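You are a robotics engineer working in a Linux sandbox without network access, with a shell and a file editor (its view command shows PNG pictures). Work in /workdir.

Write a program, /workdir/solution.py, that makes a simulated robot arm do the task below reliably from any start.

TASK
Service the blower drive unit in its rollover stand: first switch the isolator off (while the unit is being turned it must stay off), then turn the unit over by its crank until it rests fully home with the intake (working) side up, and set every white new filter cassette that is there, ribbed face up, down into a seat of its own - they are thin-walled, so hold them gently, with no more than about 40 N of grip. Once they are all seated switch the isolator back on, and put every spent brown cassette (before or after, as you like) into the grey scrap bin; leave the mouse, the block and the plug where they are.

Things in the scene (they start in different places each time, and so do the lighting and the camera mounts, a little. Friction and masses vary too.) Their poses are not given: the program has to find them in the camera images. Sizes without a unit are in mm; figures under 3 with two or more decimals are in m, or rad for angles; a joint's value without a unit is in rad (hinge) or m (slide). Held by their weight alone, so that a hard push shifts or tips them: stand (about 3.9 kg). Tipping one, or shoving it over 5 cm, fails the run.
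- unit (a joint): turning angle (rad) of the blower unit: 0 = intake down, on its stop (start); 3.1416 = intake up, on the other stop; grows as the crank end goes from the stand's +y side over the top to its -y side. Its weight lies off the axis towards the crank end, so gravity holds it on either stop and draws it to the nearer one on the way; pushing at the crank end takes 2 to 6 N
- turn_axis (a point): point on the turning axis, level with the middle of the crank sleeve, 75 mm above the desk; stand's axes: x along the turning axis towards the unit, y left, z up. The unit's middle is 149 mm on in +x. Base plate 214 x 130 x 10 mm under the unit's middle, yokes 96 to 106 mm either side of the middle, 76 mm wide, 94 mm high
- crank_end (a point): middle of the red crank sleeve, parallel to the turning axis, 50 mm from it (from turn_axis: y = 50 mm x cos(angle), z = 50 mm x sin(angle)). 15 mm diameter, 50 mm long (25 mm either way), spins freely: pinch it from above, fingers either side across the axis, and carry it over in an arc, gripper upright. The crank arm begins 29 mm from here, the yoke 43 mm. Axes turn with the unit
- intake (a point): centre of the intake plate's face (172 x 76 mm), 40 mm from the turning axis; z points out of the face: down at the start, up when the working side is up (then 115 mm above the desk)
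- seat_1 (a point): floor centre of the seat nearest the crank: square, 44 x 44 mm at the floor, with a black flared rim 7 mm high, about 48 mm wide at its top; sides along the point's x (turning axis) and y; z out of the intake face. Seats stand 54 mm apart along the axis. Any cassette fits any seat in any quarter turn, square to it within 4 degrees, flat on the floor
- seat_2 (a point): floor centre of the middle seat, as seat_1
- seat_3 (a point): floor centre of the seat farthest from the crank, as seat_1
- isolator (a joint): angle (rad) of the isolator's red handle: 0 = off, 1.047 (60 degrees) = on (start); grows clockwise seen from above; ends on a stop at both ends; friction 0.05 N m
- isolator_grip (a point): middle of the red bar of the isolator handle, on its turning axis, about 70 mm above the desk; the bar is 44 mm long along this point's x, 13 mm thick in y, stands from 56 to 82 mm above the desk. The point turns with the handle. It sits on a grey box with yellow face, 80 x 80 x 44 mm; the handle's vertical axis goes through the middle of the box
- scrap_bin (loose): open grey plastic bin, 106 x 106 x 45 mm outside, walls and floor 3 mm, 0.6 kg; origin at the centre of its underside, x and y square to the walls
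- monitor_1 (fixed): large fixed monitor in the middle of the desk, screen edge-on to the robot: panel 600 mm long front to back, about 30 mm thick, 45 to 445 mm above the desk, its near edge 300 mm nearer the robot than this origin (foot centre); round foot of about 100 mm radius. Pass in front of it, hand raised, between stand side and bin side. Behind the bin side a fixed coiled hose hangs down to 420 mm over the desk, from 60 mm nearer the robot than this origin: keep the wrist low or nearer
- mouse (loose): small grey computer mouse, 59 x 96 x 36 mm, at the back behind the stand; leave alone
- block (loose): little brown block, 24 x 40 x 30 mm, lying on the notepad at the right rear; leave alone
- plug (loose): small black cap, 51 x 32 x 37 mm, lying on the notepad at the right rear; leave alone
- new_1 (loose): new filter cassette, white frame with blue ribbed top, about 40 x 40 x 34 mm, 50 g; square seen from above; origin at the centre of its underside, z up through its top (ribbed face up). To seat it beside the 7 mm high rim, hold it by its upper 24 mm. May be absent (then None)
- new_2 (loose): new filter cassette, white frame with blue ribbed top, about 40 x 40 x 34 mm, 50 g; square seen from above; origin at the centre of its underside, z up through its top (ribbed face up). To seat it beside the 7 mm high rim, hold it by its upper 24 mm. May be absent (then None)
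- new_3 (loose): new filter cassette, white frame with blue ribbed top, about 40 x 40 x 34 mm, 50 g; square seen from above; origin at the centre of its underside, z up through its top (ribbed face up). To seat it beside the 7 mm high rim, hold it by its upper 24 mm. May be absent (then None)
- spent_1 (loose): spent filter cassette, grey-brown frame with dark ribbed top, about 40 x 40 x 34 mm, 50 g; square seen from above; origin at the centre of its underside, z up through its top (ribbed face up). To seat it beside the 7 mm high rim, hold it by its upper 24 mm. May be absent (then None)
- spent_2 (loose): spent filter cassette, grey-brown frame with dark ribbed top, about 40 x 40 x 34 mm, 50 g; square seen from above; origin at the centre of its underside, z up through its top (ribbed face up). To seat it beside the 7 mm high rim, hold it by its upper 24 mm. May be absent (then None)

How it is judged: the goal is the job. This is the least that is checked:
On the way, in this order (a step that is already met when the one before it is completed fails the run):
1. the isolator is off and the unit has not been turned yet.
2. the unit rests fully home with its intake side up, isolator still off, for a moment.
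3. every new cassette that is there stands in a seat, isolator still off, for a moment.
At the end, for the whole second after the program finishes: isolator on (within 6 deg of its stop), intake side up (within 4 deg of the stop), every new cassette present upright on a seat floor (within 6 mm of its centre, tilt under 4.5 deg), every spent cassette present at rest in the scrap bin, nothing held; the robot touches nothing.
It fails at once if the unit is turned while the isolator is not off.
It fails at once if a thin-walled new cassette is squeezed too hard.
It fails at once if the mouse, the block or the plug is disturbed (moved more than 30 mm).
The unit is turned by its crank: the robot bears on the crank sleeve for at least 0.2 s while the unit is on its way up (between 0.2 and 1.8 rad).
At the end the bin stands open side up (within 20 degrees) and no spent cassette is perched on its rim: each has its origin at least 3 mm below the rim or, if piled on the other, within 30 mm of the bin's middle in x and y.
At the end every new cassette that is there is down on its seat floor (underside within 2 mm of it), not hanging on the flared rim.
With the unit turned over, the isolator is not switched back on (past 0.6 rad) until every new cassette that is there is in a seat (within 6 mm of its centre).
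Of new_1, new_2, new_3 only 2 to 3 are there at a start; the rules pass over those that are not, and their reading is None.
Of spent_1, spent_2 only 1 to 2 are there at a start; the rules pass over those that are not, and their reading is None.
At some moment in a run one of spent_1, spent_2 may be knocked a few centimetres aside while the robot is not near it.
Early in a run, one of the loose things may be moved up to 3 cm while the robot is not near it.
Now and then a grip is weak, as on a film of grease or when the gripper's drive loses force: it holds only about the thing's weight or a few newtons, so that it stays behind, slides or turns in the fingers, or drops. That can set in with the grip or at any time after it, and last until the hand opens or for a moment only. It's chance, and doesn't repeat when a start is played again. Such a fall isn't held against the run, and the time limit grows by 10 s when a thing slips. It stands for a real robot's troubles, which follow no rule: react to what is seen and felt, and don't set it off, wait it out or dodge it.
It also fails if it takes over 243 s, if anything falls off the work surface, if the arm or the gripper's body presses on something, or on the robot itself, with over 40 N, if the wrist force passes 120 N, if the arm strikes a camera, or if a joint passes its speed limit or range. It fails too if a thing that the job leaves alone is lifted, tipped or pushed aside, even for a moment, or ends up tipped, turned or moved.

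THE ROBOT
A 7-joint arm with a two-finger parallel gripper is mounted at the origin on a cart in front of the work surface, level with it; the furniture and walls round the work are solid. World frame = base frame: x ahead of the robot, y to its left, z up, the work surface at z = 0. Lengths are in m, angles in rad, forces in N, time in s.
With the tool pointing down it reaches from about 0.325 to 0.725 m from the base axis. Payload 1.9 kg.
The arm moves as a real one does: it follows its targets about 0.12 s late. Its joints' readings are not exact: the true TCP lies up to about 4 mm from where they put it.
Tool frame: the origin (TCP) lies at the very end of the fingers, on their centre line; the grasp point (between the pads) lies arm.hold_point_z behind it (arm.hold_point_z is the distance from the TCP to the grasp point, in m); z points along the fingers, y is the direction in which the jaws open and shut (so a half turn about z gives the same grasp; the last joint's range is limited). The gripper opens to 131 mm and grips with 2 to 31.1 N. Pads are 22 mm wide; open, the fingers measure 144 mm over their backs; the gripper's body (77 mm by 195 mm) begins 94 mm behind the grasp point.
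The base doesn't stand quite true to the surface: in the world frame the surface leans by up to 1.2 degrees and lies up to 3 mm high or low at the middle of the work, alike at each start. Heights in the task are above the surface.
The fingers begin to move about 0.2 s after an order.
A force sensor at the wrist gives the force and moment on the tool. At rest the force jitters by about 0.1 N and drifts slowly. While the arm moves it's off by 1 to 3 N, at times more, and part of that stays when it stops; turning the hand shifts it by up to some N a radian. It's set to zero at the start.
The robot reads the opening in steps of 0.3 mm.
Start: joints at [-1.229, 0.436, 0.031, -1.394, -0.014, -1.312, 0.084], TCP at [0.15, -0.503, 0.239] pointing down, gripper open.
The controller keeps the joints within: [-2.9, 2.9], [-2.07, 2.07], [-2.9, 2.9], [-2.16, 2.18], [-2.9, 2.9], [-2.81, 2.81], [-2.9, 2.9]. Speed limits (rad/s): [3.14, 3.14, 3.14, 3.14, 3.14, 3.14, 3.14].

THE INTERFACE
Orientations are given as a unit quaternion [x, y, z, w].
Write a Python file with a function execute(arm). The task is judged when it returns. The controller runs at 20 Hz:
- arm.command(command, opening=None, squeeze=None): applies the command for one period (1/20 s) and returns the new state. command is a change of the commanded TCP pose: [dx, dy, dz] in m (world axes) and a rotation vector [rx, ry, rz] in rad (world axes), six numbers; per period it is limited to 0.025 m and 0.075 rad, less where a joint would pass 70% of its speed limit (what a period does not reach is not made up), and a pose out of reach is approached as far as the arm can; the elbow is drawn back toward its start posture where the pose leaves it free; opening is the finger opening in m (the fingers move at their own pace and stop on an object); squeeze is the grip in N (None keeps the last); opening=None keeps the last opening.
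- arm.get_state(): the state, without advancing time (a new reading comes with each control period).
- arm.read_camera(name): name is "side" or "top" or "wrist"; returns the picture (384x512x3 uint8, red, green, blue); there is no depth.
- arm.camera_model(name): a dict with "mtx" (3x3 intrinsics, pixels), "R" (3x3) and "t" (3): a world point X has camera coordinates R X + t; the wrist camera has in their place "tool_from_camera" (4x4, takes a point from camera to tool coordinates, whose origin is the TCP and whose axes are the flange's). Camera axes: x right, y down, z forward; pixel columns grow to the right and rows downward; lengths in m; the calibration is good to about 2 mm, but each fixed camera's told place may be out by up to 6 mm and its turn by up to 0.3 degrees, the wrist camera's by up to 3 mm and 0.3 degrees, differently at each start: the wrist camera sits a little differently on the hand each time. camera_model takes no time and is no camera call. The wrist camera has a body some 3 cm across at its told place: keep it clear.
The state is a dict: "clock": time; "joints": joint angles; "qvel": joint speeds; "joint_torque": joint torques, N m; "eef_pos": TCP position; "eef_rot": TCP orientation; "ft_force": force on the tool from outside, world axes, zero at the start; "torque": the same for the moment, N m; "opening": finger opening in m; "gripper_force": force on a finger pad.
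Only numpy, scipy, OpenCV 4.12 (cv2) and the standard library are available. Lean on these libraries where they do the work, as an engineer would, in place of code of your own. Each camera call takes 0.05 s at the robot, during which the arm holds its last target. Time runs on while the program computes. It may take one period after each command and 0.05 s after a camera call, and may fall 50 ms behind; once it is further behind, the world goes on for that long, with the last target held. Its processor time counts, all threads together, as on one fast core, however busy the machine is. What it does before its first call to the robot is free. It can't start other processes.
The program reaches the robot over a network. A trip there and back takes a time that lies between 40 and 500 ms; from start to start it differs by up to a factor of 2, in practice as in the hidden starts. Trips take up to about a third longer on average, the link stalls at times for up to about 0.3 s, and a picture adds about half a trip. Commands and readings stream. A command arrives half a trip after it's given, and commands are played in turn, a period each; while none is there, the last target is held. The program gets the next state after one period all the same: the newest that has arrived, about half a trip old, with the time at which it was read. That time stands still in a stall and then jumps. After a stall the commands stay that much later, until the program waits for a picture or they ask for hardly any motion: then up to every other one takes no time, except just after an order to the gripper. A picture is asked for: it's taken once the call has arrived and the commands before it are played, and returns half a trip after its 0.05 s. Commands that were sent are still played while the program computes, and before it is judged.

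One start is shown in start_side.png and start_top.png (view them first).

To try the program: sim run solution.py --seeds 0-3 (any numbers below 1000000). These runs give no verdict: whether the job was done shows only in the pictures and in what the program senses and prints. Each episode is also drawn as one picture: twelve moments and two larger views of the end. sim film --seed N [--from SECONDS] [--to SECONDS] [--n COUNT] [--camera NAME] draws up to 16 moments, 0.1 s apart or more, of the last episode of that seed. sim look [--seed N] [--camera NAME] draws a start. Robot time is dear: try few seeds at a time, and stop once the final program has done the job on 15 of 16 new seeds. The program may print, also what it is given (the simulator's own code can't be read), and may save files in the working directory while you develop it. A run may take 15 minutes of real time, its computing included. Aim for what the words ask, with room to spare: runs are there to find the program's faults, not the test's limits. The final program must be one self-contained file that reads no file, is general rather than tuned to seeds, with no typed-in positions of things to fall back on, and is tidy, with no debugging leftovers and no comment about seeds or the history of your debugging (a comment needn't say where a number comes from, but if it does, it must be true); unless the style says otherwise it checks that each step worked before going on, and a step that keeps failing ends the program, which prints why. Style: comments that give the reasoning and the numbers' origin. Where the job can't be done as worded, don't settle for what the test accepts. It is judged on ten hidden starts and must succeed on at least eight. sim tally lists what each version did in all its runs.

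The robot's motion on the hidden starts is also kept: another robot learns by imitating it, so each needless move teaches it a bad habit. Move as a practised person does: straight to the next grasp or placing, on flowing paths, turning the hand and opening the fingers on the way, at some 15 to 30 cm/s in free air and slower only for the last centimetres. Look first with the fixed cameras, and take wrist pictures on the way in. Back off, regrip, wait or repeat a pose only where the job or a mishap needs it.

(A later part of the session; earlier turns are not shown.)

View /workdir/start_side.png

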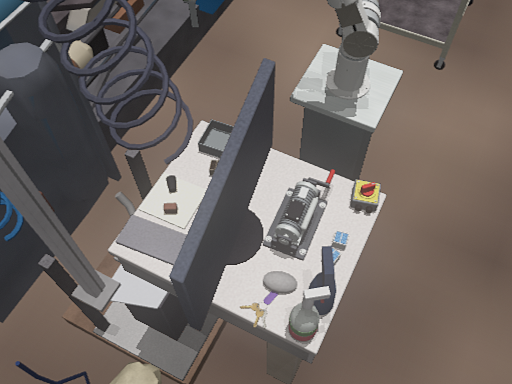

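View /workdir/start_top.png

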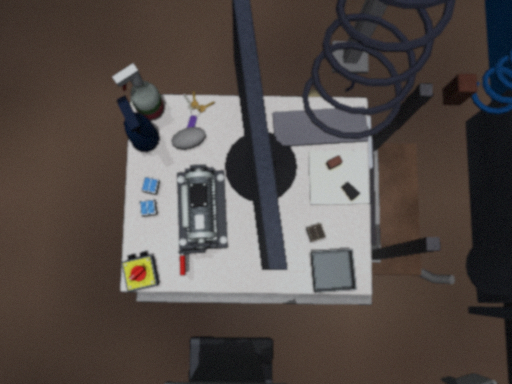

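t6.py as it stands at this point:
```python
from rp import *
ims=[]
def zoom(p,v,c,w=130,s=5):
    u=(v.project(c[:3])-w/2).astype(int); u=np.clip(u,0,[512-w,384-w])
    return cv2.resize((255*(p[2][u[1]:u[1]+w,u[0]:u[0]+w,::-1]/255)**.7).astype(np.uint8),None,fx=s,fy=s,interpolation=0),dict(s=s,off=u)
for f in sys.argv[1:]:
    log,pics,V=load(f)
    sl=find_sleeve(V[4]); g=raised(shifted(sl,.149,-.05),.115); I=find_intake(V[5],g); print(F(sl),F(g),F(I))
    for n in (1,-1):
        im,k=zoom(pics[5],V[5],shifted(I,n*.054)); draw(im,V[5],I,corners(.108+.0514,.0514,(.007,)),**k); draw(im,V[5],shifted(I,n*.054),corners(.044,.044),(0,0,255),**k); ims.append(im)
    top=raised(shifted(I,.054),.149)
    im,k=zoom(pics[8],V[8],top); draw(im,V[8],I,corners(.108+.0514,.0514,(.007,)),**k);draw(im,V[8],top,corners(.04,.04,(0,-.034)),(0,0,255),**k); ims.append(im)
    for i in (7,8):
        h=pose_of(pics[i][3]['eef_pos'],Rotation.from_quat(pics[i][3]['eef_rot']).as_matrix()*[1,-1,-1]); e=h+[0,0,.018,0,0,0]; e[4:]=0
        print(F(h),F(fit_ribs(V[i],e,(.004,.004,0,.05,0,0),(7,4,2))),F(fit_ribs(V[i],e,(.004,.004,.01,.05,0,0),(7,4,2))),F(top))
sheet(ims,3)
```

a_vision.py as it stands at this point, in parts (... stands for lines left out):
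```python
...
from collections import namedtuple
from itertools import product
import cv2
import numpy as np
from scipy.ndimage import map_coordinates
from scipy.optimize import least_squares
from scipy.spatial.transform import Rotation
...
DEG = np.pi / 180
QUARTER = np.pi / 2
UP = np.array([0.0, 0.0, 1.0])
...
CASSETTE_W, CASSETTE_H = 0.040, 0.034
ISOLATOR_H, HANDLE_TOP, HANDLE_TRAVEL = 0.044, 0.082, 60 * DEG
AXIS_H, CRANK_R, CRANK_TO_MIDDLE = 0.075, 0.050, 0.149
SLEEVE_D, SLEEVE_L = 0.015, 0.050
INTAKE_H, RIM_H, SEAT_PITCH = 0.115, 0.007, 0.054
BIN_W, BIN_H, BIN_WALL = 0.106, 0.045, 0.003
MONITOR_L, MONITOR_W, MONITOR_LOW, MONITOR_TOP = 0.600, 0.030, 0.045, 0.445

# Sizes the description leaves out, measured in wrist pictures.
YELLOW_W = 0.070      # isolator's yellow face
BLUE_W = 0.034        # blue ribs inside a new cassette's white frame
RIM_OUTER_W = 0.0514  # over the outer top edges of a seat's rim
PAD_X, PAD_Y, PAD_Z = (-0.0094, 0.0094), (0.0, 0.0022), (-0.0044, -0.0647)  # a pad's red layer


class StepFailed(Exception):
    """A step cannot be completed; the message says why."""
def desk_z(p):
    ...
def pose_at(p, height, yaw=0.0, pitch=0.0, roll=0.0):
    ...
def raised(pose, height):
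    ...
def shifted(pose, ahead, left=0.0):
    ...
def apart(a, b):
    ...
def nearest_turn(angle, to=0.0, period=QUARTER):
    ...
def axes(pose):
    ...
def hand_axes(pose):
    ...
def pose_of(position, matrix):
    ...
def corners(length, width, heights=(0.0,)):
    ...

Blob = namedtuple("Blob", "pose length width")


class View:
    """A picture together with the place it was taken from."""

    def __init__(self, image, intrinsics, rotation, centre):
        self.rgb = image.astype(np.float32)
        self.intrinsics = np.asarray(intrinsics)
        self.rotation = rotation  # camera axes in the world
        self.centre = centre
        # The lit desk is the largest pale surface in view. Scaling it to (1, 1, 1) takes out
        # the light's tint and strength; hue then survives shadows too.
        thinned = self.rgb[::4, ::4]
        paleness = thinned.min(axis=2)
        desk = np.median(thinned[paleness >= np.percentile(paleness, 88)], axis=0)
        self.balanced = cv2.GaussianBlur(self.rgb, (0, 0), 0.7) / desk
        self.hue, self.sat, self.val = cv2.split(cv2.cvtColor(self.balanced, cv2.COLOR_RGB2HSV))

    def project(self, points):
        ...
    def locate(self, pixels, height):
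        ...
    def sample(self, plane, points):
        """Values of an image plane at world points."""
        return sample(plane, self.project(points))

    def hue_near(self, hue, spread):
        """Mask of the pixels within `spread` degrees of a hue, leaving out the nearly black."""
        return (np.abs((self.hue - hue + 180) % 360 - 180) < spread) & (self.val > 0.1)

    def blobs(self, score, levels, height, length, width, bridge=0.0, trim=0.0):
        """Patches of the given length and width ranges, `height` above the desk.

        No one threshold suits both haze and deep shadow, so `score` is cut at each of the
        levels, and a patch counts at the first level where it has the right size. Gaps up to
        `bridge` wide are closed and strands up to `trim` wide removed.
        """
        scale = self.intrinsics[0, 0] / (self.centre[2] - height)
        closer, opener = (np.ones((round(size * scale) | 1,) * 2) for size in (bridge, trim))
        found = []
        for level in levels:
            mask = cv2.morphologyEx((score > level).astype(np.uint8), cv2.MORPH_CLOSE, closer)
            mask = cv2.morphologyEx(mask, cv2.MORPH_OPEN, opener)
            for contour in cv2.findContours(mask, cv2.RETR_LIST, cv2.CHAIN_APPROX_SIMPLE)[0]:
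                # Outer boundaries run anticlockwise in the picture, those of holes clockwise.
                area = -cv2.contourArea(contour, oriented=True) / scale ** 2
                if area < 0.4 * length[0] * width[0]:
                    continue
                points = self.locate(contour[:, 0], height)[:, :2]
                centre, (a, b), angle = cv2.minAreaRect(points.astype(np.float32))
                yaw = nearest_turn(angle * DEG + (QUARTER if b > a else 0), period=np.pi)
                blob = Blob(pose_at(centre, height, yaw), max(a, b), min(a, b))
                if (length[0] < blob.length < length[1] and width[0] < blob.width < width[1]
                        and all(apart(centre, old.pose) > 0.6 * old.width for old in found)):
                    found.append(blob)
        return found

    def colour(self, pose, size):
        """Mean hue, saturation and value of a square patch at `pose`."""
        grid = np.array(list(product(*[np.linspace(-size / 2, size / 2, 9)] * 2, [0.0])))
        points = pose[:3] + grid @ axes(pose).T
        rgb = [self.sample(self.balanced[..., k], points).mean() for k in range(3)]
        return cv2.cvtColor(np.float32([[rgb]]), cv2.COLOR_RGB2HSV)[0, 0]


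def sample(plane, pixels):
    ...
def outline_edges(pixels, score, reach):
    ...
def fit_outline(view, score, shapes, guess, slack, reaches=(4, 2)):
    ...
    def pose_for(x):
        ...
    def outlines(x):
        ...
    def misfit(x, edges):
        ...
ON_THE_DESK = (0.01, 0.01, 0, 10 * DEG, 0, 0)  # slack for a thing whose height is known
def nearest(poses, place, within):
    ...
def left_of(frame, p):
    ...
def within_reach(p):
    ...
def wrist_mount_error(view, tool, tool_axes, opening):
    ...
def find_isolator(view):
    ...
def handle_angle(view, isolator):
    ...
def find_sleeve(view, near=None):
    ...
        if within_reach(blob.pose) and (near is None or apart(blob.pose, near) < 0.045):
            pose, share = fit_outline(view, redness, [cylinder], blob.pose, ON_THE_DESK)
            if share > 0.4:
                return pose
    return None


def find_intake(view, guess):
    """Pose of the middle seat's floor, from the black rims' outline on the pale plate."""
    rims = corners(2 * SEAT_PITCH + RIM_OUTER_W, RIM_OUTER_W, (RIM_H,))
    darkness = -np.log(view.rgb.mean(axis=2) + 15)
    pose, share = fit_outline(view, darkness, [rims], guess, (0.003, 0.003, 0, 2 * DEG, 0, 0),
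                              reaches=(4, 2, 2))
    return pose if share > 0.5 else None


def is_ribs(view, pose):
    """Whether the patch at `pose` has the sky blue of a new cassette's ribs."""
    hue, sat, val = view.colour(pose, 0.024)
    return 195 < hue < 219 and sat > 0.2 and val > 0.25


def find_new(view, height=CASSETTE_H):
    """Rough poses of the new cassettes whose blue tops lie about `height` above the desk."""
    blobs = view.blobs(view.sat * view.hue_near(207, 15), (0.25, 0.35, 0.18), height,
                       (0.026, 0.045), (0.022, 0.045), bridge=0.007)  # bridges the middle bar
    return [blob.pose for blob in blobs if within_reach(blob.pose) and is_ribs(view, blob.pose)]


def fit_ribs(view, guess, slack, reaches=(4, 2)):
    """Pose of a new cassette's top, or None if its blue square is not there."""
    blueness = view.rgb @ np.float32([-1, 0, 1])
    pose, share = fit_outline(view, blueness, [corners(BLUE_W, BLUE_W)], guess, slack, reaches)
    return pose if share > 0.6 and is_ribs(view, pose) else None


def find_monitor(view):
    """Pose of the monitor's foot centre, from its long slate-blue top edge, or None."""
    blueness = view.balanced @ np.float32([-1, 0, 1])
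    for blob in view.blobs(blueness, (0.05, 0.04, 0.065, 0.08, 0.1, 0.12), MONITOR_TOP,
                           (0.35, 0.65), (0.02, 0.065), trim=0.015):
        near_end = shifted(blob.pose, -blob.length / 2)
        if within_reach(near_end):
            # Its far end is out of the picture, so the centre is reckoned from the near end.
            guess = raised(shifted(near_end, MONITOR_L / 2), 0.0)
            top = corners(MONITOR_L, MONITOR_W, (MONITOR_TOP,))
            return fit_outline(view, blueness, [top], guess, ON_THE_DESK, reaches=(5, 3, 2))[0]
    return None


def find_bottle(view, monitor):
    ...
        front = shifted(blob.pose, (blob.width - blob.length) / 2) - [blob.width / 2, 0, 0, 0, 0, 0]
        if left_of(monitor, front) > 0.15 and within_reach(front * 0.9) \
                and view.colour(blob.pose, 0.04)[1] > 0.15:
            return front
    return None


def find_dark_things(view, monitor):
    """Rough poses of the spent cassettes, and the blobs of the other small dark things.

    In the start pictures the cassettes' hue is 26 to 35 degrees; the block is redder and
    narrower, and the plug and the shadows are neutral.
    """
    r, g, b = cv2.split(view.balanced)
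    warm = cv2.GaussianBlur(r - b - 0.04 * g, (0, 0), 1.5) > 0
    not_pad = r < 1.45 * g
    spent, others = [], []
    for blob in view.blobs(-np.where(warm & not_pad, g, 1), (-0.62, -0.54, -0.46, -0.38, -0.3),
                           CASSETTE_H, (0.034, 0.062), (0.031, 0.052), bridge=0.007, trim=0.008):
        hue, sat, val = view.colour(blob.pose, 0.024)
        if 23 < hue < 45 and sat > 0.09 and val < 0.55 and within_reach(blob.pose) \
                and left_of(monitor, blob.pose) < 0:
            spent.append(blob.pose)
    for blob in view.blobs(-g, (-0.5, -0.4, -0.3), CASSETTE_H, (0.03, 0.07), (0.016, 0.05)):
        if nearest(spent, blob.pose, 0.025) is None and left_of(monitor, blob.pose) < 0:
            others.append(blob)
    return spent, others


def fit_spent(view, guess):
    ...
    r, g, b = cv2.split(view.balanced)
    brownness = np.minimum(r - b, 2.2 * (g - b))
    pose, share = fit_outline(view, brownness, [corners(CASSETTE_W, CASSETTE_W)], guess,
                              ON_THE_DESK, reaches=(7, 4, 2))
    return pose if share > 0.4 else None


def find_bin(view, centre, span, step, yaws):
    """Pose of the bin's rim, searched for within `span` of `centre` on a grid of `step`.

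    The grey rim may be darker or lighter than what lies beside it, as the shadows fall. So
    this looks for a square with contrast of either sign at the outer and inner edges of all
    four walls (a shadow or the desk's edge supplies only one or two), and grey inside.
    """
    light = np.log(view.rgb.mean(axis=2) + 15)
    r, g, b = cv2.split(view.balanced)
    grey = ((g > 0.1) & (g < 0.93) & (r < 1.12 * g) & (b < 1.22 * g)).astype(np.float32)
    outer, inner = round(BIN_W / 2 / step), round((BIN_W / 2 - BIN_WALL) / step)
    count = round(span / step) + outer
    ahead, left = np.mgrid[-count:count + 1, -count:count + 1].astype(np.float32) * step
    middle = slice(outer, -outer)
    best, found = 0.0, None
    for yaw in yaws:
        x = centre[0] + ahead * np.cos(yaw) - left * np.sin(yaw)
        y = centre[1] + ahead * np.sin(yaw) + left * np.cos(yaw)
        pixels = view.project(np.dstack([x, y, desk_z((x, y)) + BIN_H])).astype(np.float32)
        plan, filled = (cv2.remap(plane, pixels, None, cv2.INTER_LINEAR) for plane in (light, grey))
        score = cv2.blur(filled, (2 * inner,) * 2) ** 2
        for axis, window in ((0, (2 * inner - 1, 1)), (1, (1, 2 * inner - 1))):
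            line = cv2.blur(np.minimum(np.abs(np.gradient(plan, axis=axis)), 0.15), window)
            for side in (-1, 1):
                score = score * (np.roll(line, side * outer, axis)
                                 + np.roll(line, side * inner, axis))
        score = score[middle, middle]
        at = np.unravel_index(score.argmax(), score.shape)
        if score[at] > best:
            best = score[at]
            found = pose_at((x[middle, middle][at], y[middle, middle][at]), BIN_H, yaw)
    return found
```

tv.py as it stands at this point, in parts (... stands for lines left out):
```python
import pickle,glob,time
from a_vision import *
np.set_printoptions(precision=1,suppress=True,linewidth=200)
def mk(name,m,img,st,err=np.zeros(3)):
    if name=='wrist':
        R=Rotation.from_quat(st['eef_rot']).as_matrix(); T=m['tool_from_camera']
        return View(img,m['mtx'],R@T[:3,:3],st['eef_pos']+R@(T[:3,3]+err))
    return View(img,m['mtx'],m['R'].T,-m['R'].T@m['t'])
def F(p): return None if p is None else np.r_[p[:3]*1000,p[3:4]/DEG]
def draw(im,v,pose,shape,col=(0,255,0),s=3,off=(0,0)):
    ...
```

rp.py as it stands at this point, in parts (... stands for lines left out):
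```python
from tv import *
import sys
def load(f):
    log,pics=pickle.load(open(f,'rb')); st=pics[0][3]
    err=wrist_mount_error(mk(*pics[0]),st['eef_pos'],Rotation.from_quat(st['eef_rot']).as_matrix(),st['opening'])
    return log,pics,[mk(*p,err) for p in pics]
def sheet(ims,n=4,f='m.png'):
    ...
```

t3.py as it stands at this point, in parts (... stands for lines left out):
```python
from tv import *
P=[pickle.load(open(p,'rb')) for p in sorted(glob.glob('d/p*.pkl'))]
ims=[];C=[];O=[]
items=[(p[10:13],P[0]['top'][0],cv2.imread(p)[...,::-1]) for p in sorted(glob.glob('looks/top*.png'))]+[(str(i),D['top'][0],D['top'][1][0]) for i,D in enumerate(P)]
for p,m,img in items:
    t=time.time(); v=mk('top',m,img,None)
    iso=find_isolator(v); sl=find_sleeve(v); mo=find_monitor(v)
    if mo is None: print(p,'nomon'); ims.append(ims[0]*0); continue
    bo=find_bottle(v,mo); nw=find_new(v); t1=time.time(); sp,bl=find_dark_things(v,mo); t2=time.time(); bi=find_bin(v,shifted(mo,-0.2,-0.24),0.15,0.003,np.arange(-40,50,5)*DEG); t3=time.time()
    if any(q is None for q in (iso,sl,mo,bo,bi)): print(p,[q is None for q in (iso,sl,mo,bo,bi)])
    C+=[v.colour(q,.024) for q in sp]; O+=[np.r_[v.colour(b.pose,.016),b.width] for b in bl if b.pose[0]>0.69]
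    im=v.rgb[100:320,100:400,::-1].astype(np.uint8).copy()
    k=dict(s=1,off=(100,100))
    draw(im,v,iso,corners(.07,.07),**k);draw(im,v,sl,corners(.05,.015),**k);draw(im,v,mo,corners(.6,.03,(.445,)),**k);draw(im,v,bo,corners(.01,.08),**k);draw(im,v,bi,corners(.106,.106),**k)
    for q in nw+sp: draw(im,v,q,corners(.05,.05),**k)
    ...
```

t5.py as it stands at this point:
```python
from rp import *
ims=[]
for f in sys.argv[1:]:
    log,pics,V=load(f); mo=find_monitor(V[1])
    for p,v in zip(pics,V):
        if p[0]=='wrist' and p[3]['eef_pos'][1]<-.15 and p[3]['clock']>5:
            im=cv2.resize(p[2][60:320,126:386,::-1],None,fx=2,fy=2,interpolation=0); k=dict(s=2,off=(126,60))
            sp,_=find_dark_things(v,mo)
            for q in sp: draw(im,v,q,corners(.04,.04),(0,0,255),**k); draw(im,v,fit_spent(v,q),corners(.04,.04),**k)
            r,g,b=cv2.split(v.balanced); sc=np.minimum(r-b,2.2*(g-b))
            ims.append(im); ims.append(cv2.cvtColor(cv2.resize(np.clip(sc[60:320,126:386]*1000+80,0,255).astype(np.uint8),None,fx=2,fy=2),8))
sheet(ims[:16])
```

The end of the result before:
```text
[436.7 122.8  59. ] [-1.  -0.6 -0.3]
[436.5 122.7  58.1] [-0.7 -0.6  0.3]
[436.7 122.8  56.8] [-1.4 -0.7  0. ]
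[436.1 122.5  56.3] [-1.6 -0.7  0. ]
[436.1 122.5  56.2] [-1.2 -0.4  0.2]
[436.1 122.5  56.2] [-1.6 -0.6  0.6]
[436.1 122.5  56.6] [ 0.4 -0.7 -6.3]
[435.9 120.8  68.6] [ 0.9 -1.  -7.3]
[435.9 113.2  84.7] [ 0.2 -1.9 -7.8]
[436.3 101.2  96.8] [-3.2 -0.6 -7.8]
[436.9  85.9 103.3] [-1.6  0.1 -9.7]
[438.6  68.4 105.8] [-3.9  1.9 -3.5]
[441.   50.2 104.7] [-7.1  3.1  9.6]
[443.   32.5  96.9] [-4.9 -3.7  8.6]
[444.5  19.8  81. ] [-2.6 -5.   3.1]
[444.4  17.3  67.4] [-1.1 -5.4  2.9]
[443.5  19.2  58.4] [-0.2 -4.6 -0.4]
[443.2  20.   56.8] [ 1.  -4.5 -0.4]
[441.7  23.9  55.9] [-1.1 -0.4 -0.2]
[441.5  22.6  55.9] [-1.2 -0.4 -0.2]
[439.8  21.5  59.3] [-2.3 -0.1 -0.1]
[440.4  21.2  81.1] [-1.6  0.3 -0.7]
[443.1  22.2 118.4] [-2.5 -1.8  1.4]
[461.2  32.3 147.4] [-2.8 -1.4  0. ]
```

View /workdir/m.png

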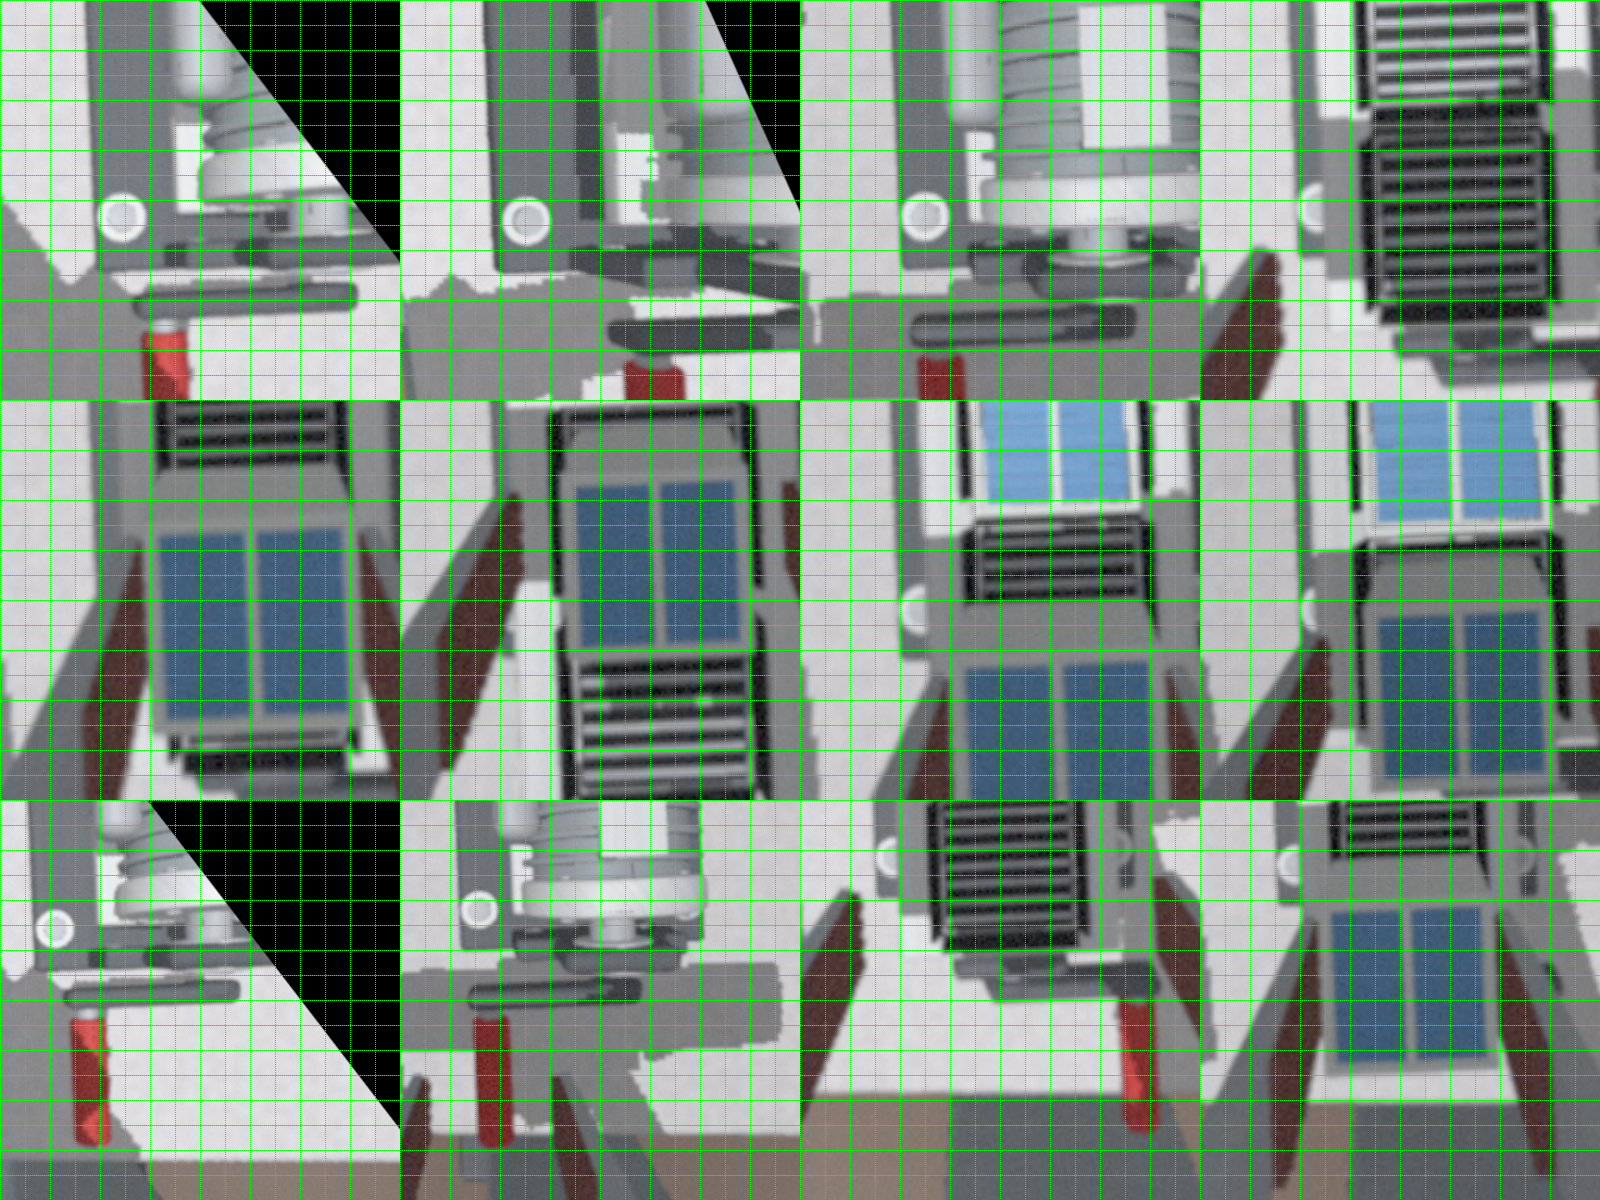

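```bash
cd /workdir; python3 - <<'E'
s=open('a_vision.py').read()
def sub(a,b,new):
    global s
    i=s.index(a); j=s.index(b,i+1) if b else len(s); s=s[:i]+new+s[j:]
def rep(a,b):
    global s
    assert a in s,a
    s=s.replace(a,b)
rep("BLUE_W = 0.034        # blue ribs inside a new cassette's white frame","BLUE_W = 0.0337       # blue ribs inside a new cassette's white frame\nBLUE_DEPTH = 0.001    # of the ribs below the frame's top")
rep("[corners(BLUE_W, BLUE_W)], guess, slack, reaches)","[ribs], guess, slack, reaches)")
rep("    pose, share = fit_outline(view, blueness, [ribs]","    ribs = corners(BLUE_W, BLUE_W, (-BLUE_DEPTH,))\n    pose, share = fit_outline(view, blueness, [ribs]")
rep("def __init__(self, image, intrinsics, rotation, centre):","def __init__(self, image, intrinsics, rotation, centre, tint=None):")
sub("        # The lit desk is the largest","        self.hue, self.sat",'''        # The lit desk is the largest pale surface in view. Scaling it to (1, 1, 1) takes out
        # the light's tint and strength; hue then survives shadows too. Close to the cream
        # notepad that would go wrong, so the tint may be given from an earlier picture.
        thinned = self.rgb[::4, ::4]
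        paleness = thinned.min(axis=2)
        desk = np.median(thinned[paleness >= np.percentile(paleness, 88)], axis=0)
        self.tint = desk / desk.mean() if tint is None else tint
        self.balanced = cv2.GaussianBlur(self.rgb, (0, 0), 0.7) / (self.tint * desk.mean())
''')
sub("    def blobs(","    def colour(",'''    def blobs(self, score, levels, height, length, width, bridge=0.0, shrink=0.0):
        """Patches of the given length and width ranges, `height` above the desk.

        No one threshold suits both haze and deep shadow, so `score` is cut at each of the
        levels, and a patch counts at the first level where it has the right size. Gaps up to
        `bridge` wide are closed. Patches are measured after shrinking them by `shrink`,
        which parts those that touch and removes strands.
        """
        scale = self.intrinsics[0, 0] / (self.centre[2] - height)  # pixels per metre
        closer, eroder = (cv2.getStructuringElement(cv2.MORPH_ELLIPSE, (round(size * scale) | 1,) * 2)
                          for size in (bridge, shrink))
        found = []
        for level in levels:
            mask = cv2.morphologyEx((score > level).astype(np.uint8), cv2.MORPH_CLOSE, closer)
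            mask = cv2.erode(mask, eroder)
            for contour in cv2.findContours(mask, cv2.RETR_LIST, cv2.CHAIN_APPROX_SIMPLE)[0]:
                # Outer boundaries run anticlockwise in the picture, those of holes clockwise.
                area = -cv2.contourArea(contour, oriented=True) / scale ** 2
                if area < 0.4 * (length[0] - shrink) * (width[0] - shrink):
                    continue
                points = self.locate(contour[:, 0], height)[:, :2]
                centre, (a, b), angle = cv2.minAreaRect(points.astype(np.float32))
                yaw = nearest_turn(angle * DEG + (QUARTER if b > a else 0), period=np.pi)
                blob = Blob(pose_at(centre, height, yaw), max(a, b) + shrink, min(a, b) + shrink)
                if (length[0] < blob.length < length[1] and width[0] < blob.width < width[1]
                        and all(apart(centre, old.pose) > 0.7 * old.width for old in found)):
                    found.append(blob)
        return found

''')
rep("trim=0.015","shrink=0.015"); rep("trim=0.03","shrink=0.03")
sub("def find_intake","def is_ribs",'''def find_intake(view, guess):
    """Pose of the middle seat's floor, from the black rims on the pale plate, or None."""
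    darkness = -np.log(view.rgb.mean(axis=2) + 15)
    # The grilles' stripes would catch an edge fit, so first slide a pattern over the picture:
    # black along the rims, pale beside them, in their open corners and beyond the far seat.
    end, edge = SEAT_PITCH + RIM_OUTER_W / 2, RIM_OUTER_W / 2
    along = (SEAT_PITCH * np.array([[-1], [0], [1]]) + [-0.019, -0.007, 0.007, 0.019]).ravel()
    across = np.linspace(-0.018, 0.018, 5)
    black = [*product(along, (0.0012 - edge, edge - 0.0012)), *product([end - 0.0012], across),
             *product((0.0012 - end, end - 0.0025), across)]
    pale = [*product(along[::2], (-edge - 0.003, edge + 0.003)),
            *product((end + 0.0015, end + 0.003), across),
            *product((-end, -SEAT_PITCH / 2, SEAT_PITCH / 2, end), (0.001 - edge, edge - 0.001))]
    moves = np.array(list(product(np.arange(-0.012, 0.0121, 0.001), np.arange(-0.008, 0.0081, 0.001), [0])))
    trials = []
    for turn in np.array([-2, -1, 0, 1, 2]) * DEG:
        pose = guess + [0, 0, 0, turn, 0, 0]
        on_black, on_pale = (
            view.sample(darkness, pose[:3] + moves[:, None] + np.c_[spots, np.full(len(spots), RIM_H)]
                        @ axes(pose).T).mean(axis=1) for spots in (black, pale))
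        best = (on_black - on_pale).argmax()
        trials.append(((on_black - on_pale)[best], pose + np.r_[moves[best], 0, 0, 0]))
    contrast, pose = max(trials, key=lambda trial: trial[0])
    rims = corners(2 * end, 2 * edge, (RIM_H,))
    pose, share = fit_outline(view, darkness, [rims], pose, (0.002, 0.002, 0, DEG, 0, 0), (2, 2))
    return pose if contrast > 0.45 and share > 0.6 else None


''')
sub("def find_dark_things","def find_bin",'''def brownness(view):
    """About 0.1 on a spent cassette, lit or not; near 0 on grey, cream and red things."""
    r, g, b = cv2.split(cv2.GaussianBlur(view.balanced, (0, 0), 0.8))
    return np.minimum(np.minimum(r - g, g - b), 4 * (g - b) - (r - g)) / (g + 0.1)


def is_spent(view, pose):
    """In the start pictures a spent cassette's hue is 26 to 35 degrees, the block's under 22."""
    hue, sat, val = view.colour(pose, 0.024)
    return 23 < hue < 45 and sat > 0.09 and val < 0.6


def find_spent(view, monitor):
    """Rough poses of the tops of the spent cassettes, right of the monitor."""
    tops = []
    for blob in view.blobs(brownness(view) * (view.val < 0.75), (0.03, 0.05, 0.018, 0.075), CASSETTE_H,
                           (0.034, 0.10), (0.031, 0.060), bridge=0.004, shrink=0.018):
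        # A patch twice as long as wide is two cassettes that have been knocked together.
        pair = (blob.length - CASSETTE_W) / 2
        tops += [shifted(blob.pose, s) for s in ((-pair, pair) if blob.length > 0.074 else (0,))]
    return [top for top in tops
            if within_reach(top) and left_of(monitor, top) < 0 and is_spent(view, top)]


def fit_spent(view, rough):
    """Pose of a spent cassette's top from its brown silhouette, or None if that doesn't fit."""
    body = corners(CASSETTE_W, CASSETTE_W, (0.0, -CASSETTE_H))
    # The patch takes in the sides that face the camera, which draws its middle that way.
    middle = view.locate(view.project(rough[None, :3]), CASSETTE_H / 2)[0]
    score = np.minimum(brownness(view), 0.08)
    pose, share = max((fit_outline(view, score, [body], pose_at(middle, CASSETTE_H, rough[3] + turn),
                                   ON_THE_DESK, (7, 4, 2)) for turn in (0, 20 * DEG, -20 * DEG)),
                      key=lambda fit: fit[1])
    return pose if share > 0.5 and is_spent(view, pose) else None


def find_keepsakes(view, monitor, spent):
    """Blobs of the other small dark things right of the monitor: the plug and the block."""
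    return [blob for blob in view.blobs(-view.balanced[..., 1], (-0.5, -0.4, -0.3), CASSETTE_H,
                                        (0.03, 0.07), (0.016, 0.05))
            if nearest(spent, blob.pose, 0.025) is None and left_of(monitor, blob.pose) < 0]


''')
open('a_vision.py','w').write(s)
s=open('tv.py').read().replace("err=np.zeros(3))","err=np.zeros(3),tint=None)").replace("(T[:3,3]+err))","(T[:3,3]+err),tint)"); open('tv.py','w').write(s)
s=open('rp.py').read().replace("    return log,pics,[mk(*p,err) for p in pics]","    t=mk(*pics[2]).tint\n    return log,pics,[mk(*p,err,t) for p in pics]"); open('rp.py','w').write(s)
s=open('t3.py').read().replace("sp,bl=find_dark_things(v,mo)","sp=find_spent(v,mo); bl=find_keepsakes(v,mo,sp); N.append((len(nw),len(sp)))").replace("ims=[];","N=[];ims=[];")+"\nprint(N)\n"; open('t3.py','w').write(s)
s=open('t5.py').read().replace("sp,_=find_dark_things(v,mo)","sp=find_spent(v,mo)").replace("r,g,b=cv2.split(v.balanced); sc=np.minimum(r-b,2.2*(g-b))","sc=brownness(v)").replace("ims[:16]","ims[4:28],6"); open('t5.py','w').write(s)
E
python3 t3.py; python3 t6.py r/954314.pkl r/927810.pkl; python3 t5.py r/954314.pkl r/927810.pkl
```

View /workdir/m.png

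View /workdir/m2.png

```text
0.047858476638793945 0.012866020202636719 0.027072429656982422
[[24.     0.116  0.132]
 [26.795  0.139  0.203]
 [30.198  0.253  0.277]
 [33.405  0.32   0.384]
 [34.313  0.346  0.413]]
[[ 10.727   0.261   0.305   0.016]
 [ 12.167   0.3     0.368   0.018]
 [ 13.845   0.456   0.491   0.022]
 [ 17.507   0.494   0.553   0.025]
 [222.679   0.553   0.603   0.038]]
[(2, 1), (2, 2), (2, 1), (2, 2), (3, 1), (2, 2), (2, 1), (2, 1), (3, 2), (3, 1), (3, 1), (3, 1), (2, 1), (3, 1), (3, 2), (3, 1), (3, 1), (2, 2), (3, 2), (2, 1), (3, 2), (3, 2), (3, 2), (2, 1), (3, 1), (3, 2), (3, 2), (2, 2), (2, 2), (3, 2), (3, 2), (2, 1), (3, 1), (3, 1), (3, 1), (3, 2), (2, 1), (2, 1), (2, 2), (2, 1), (3, 2), (2, 2), (2, 1), (3, 1), (3, 1), (2, 1), (3, 1), (2, 2), (3, 1), (2, 2), (2, 2), (3, 1), (2, 1), (3, 1), (2, 2), (2, 2), (3, 1), (2, 1), (2, 1), (3, 2)]
[436.6 122.3  71.9   2.9] [587.9  79.9 114.8   2.9] [592.4  79.7 114.8   2.3]
[641.6  82.6 153.    2.2] [639.3  82.5 171.    2.3] [639.2  82.5 170.6   2.4] [646.3  81.8 150.1   2.3]
[643.2  81.6 128.7   2.2] [641.1  81.3 146.7   2.5] [642.1  81.4 149.7   2.4] [646.3  81.8 150.1   2.3]
[441.8 119.   72.    3.9] [593.8  79.2 114.9   3.9] [598.   79.8 114.9   3.4]
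[647.   83.6 154.4   3.5] [645.5  83.5 172.4   3.9] [645.6  83.5 172.8   3.8] [651.9  83.1 150.2   3.4]
[643.7  82.1 126.2   3.5] None [648.5  82.4 150.4   3.5] [651.9  83.1 150.2   3.4]
```

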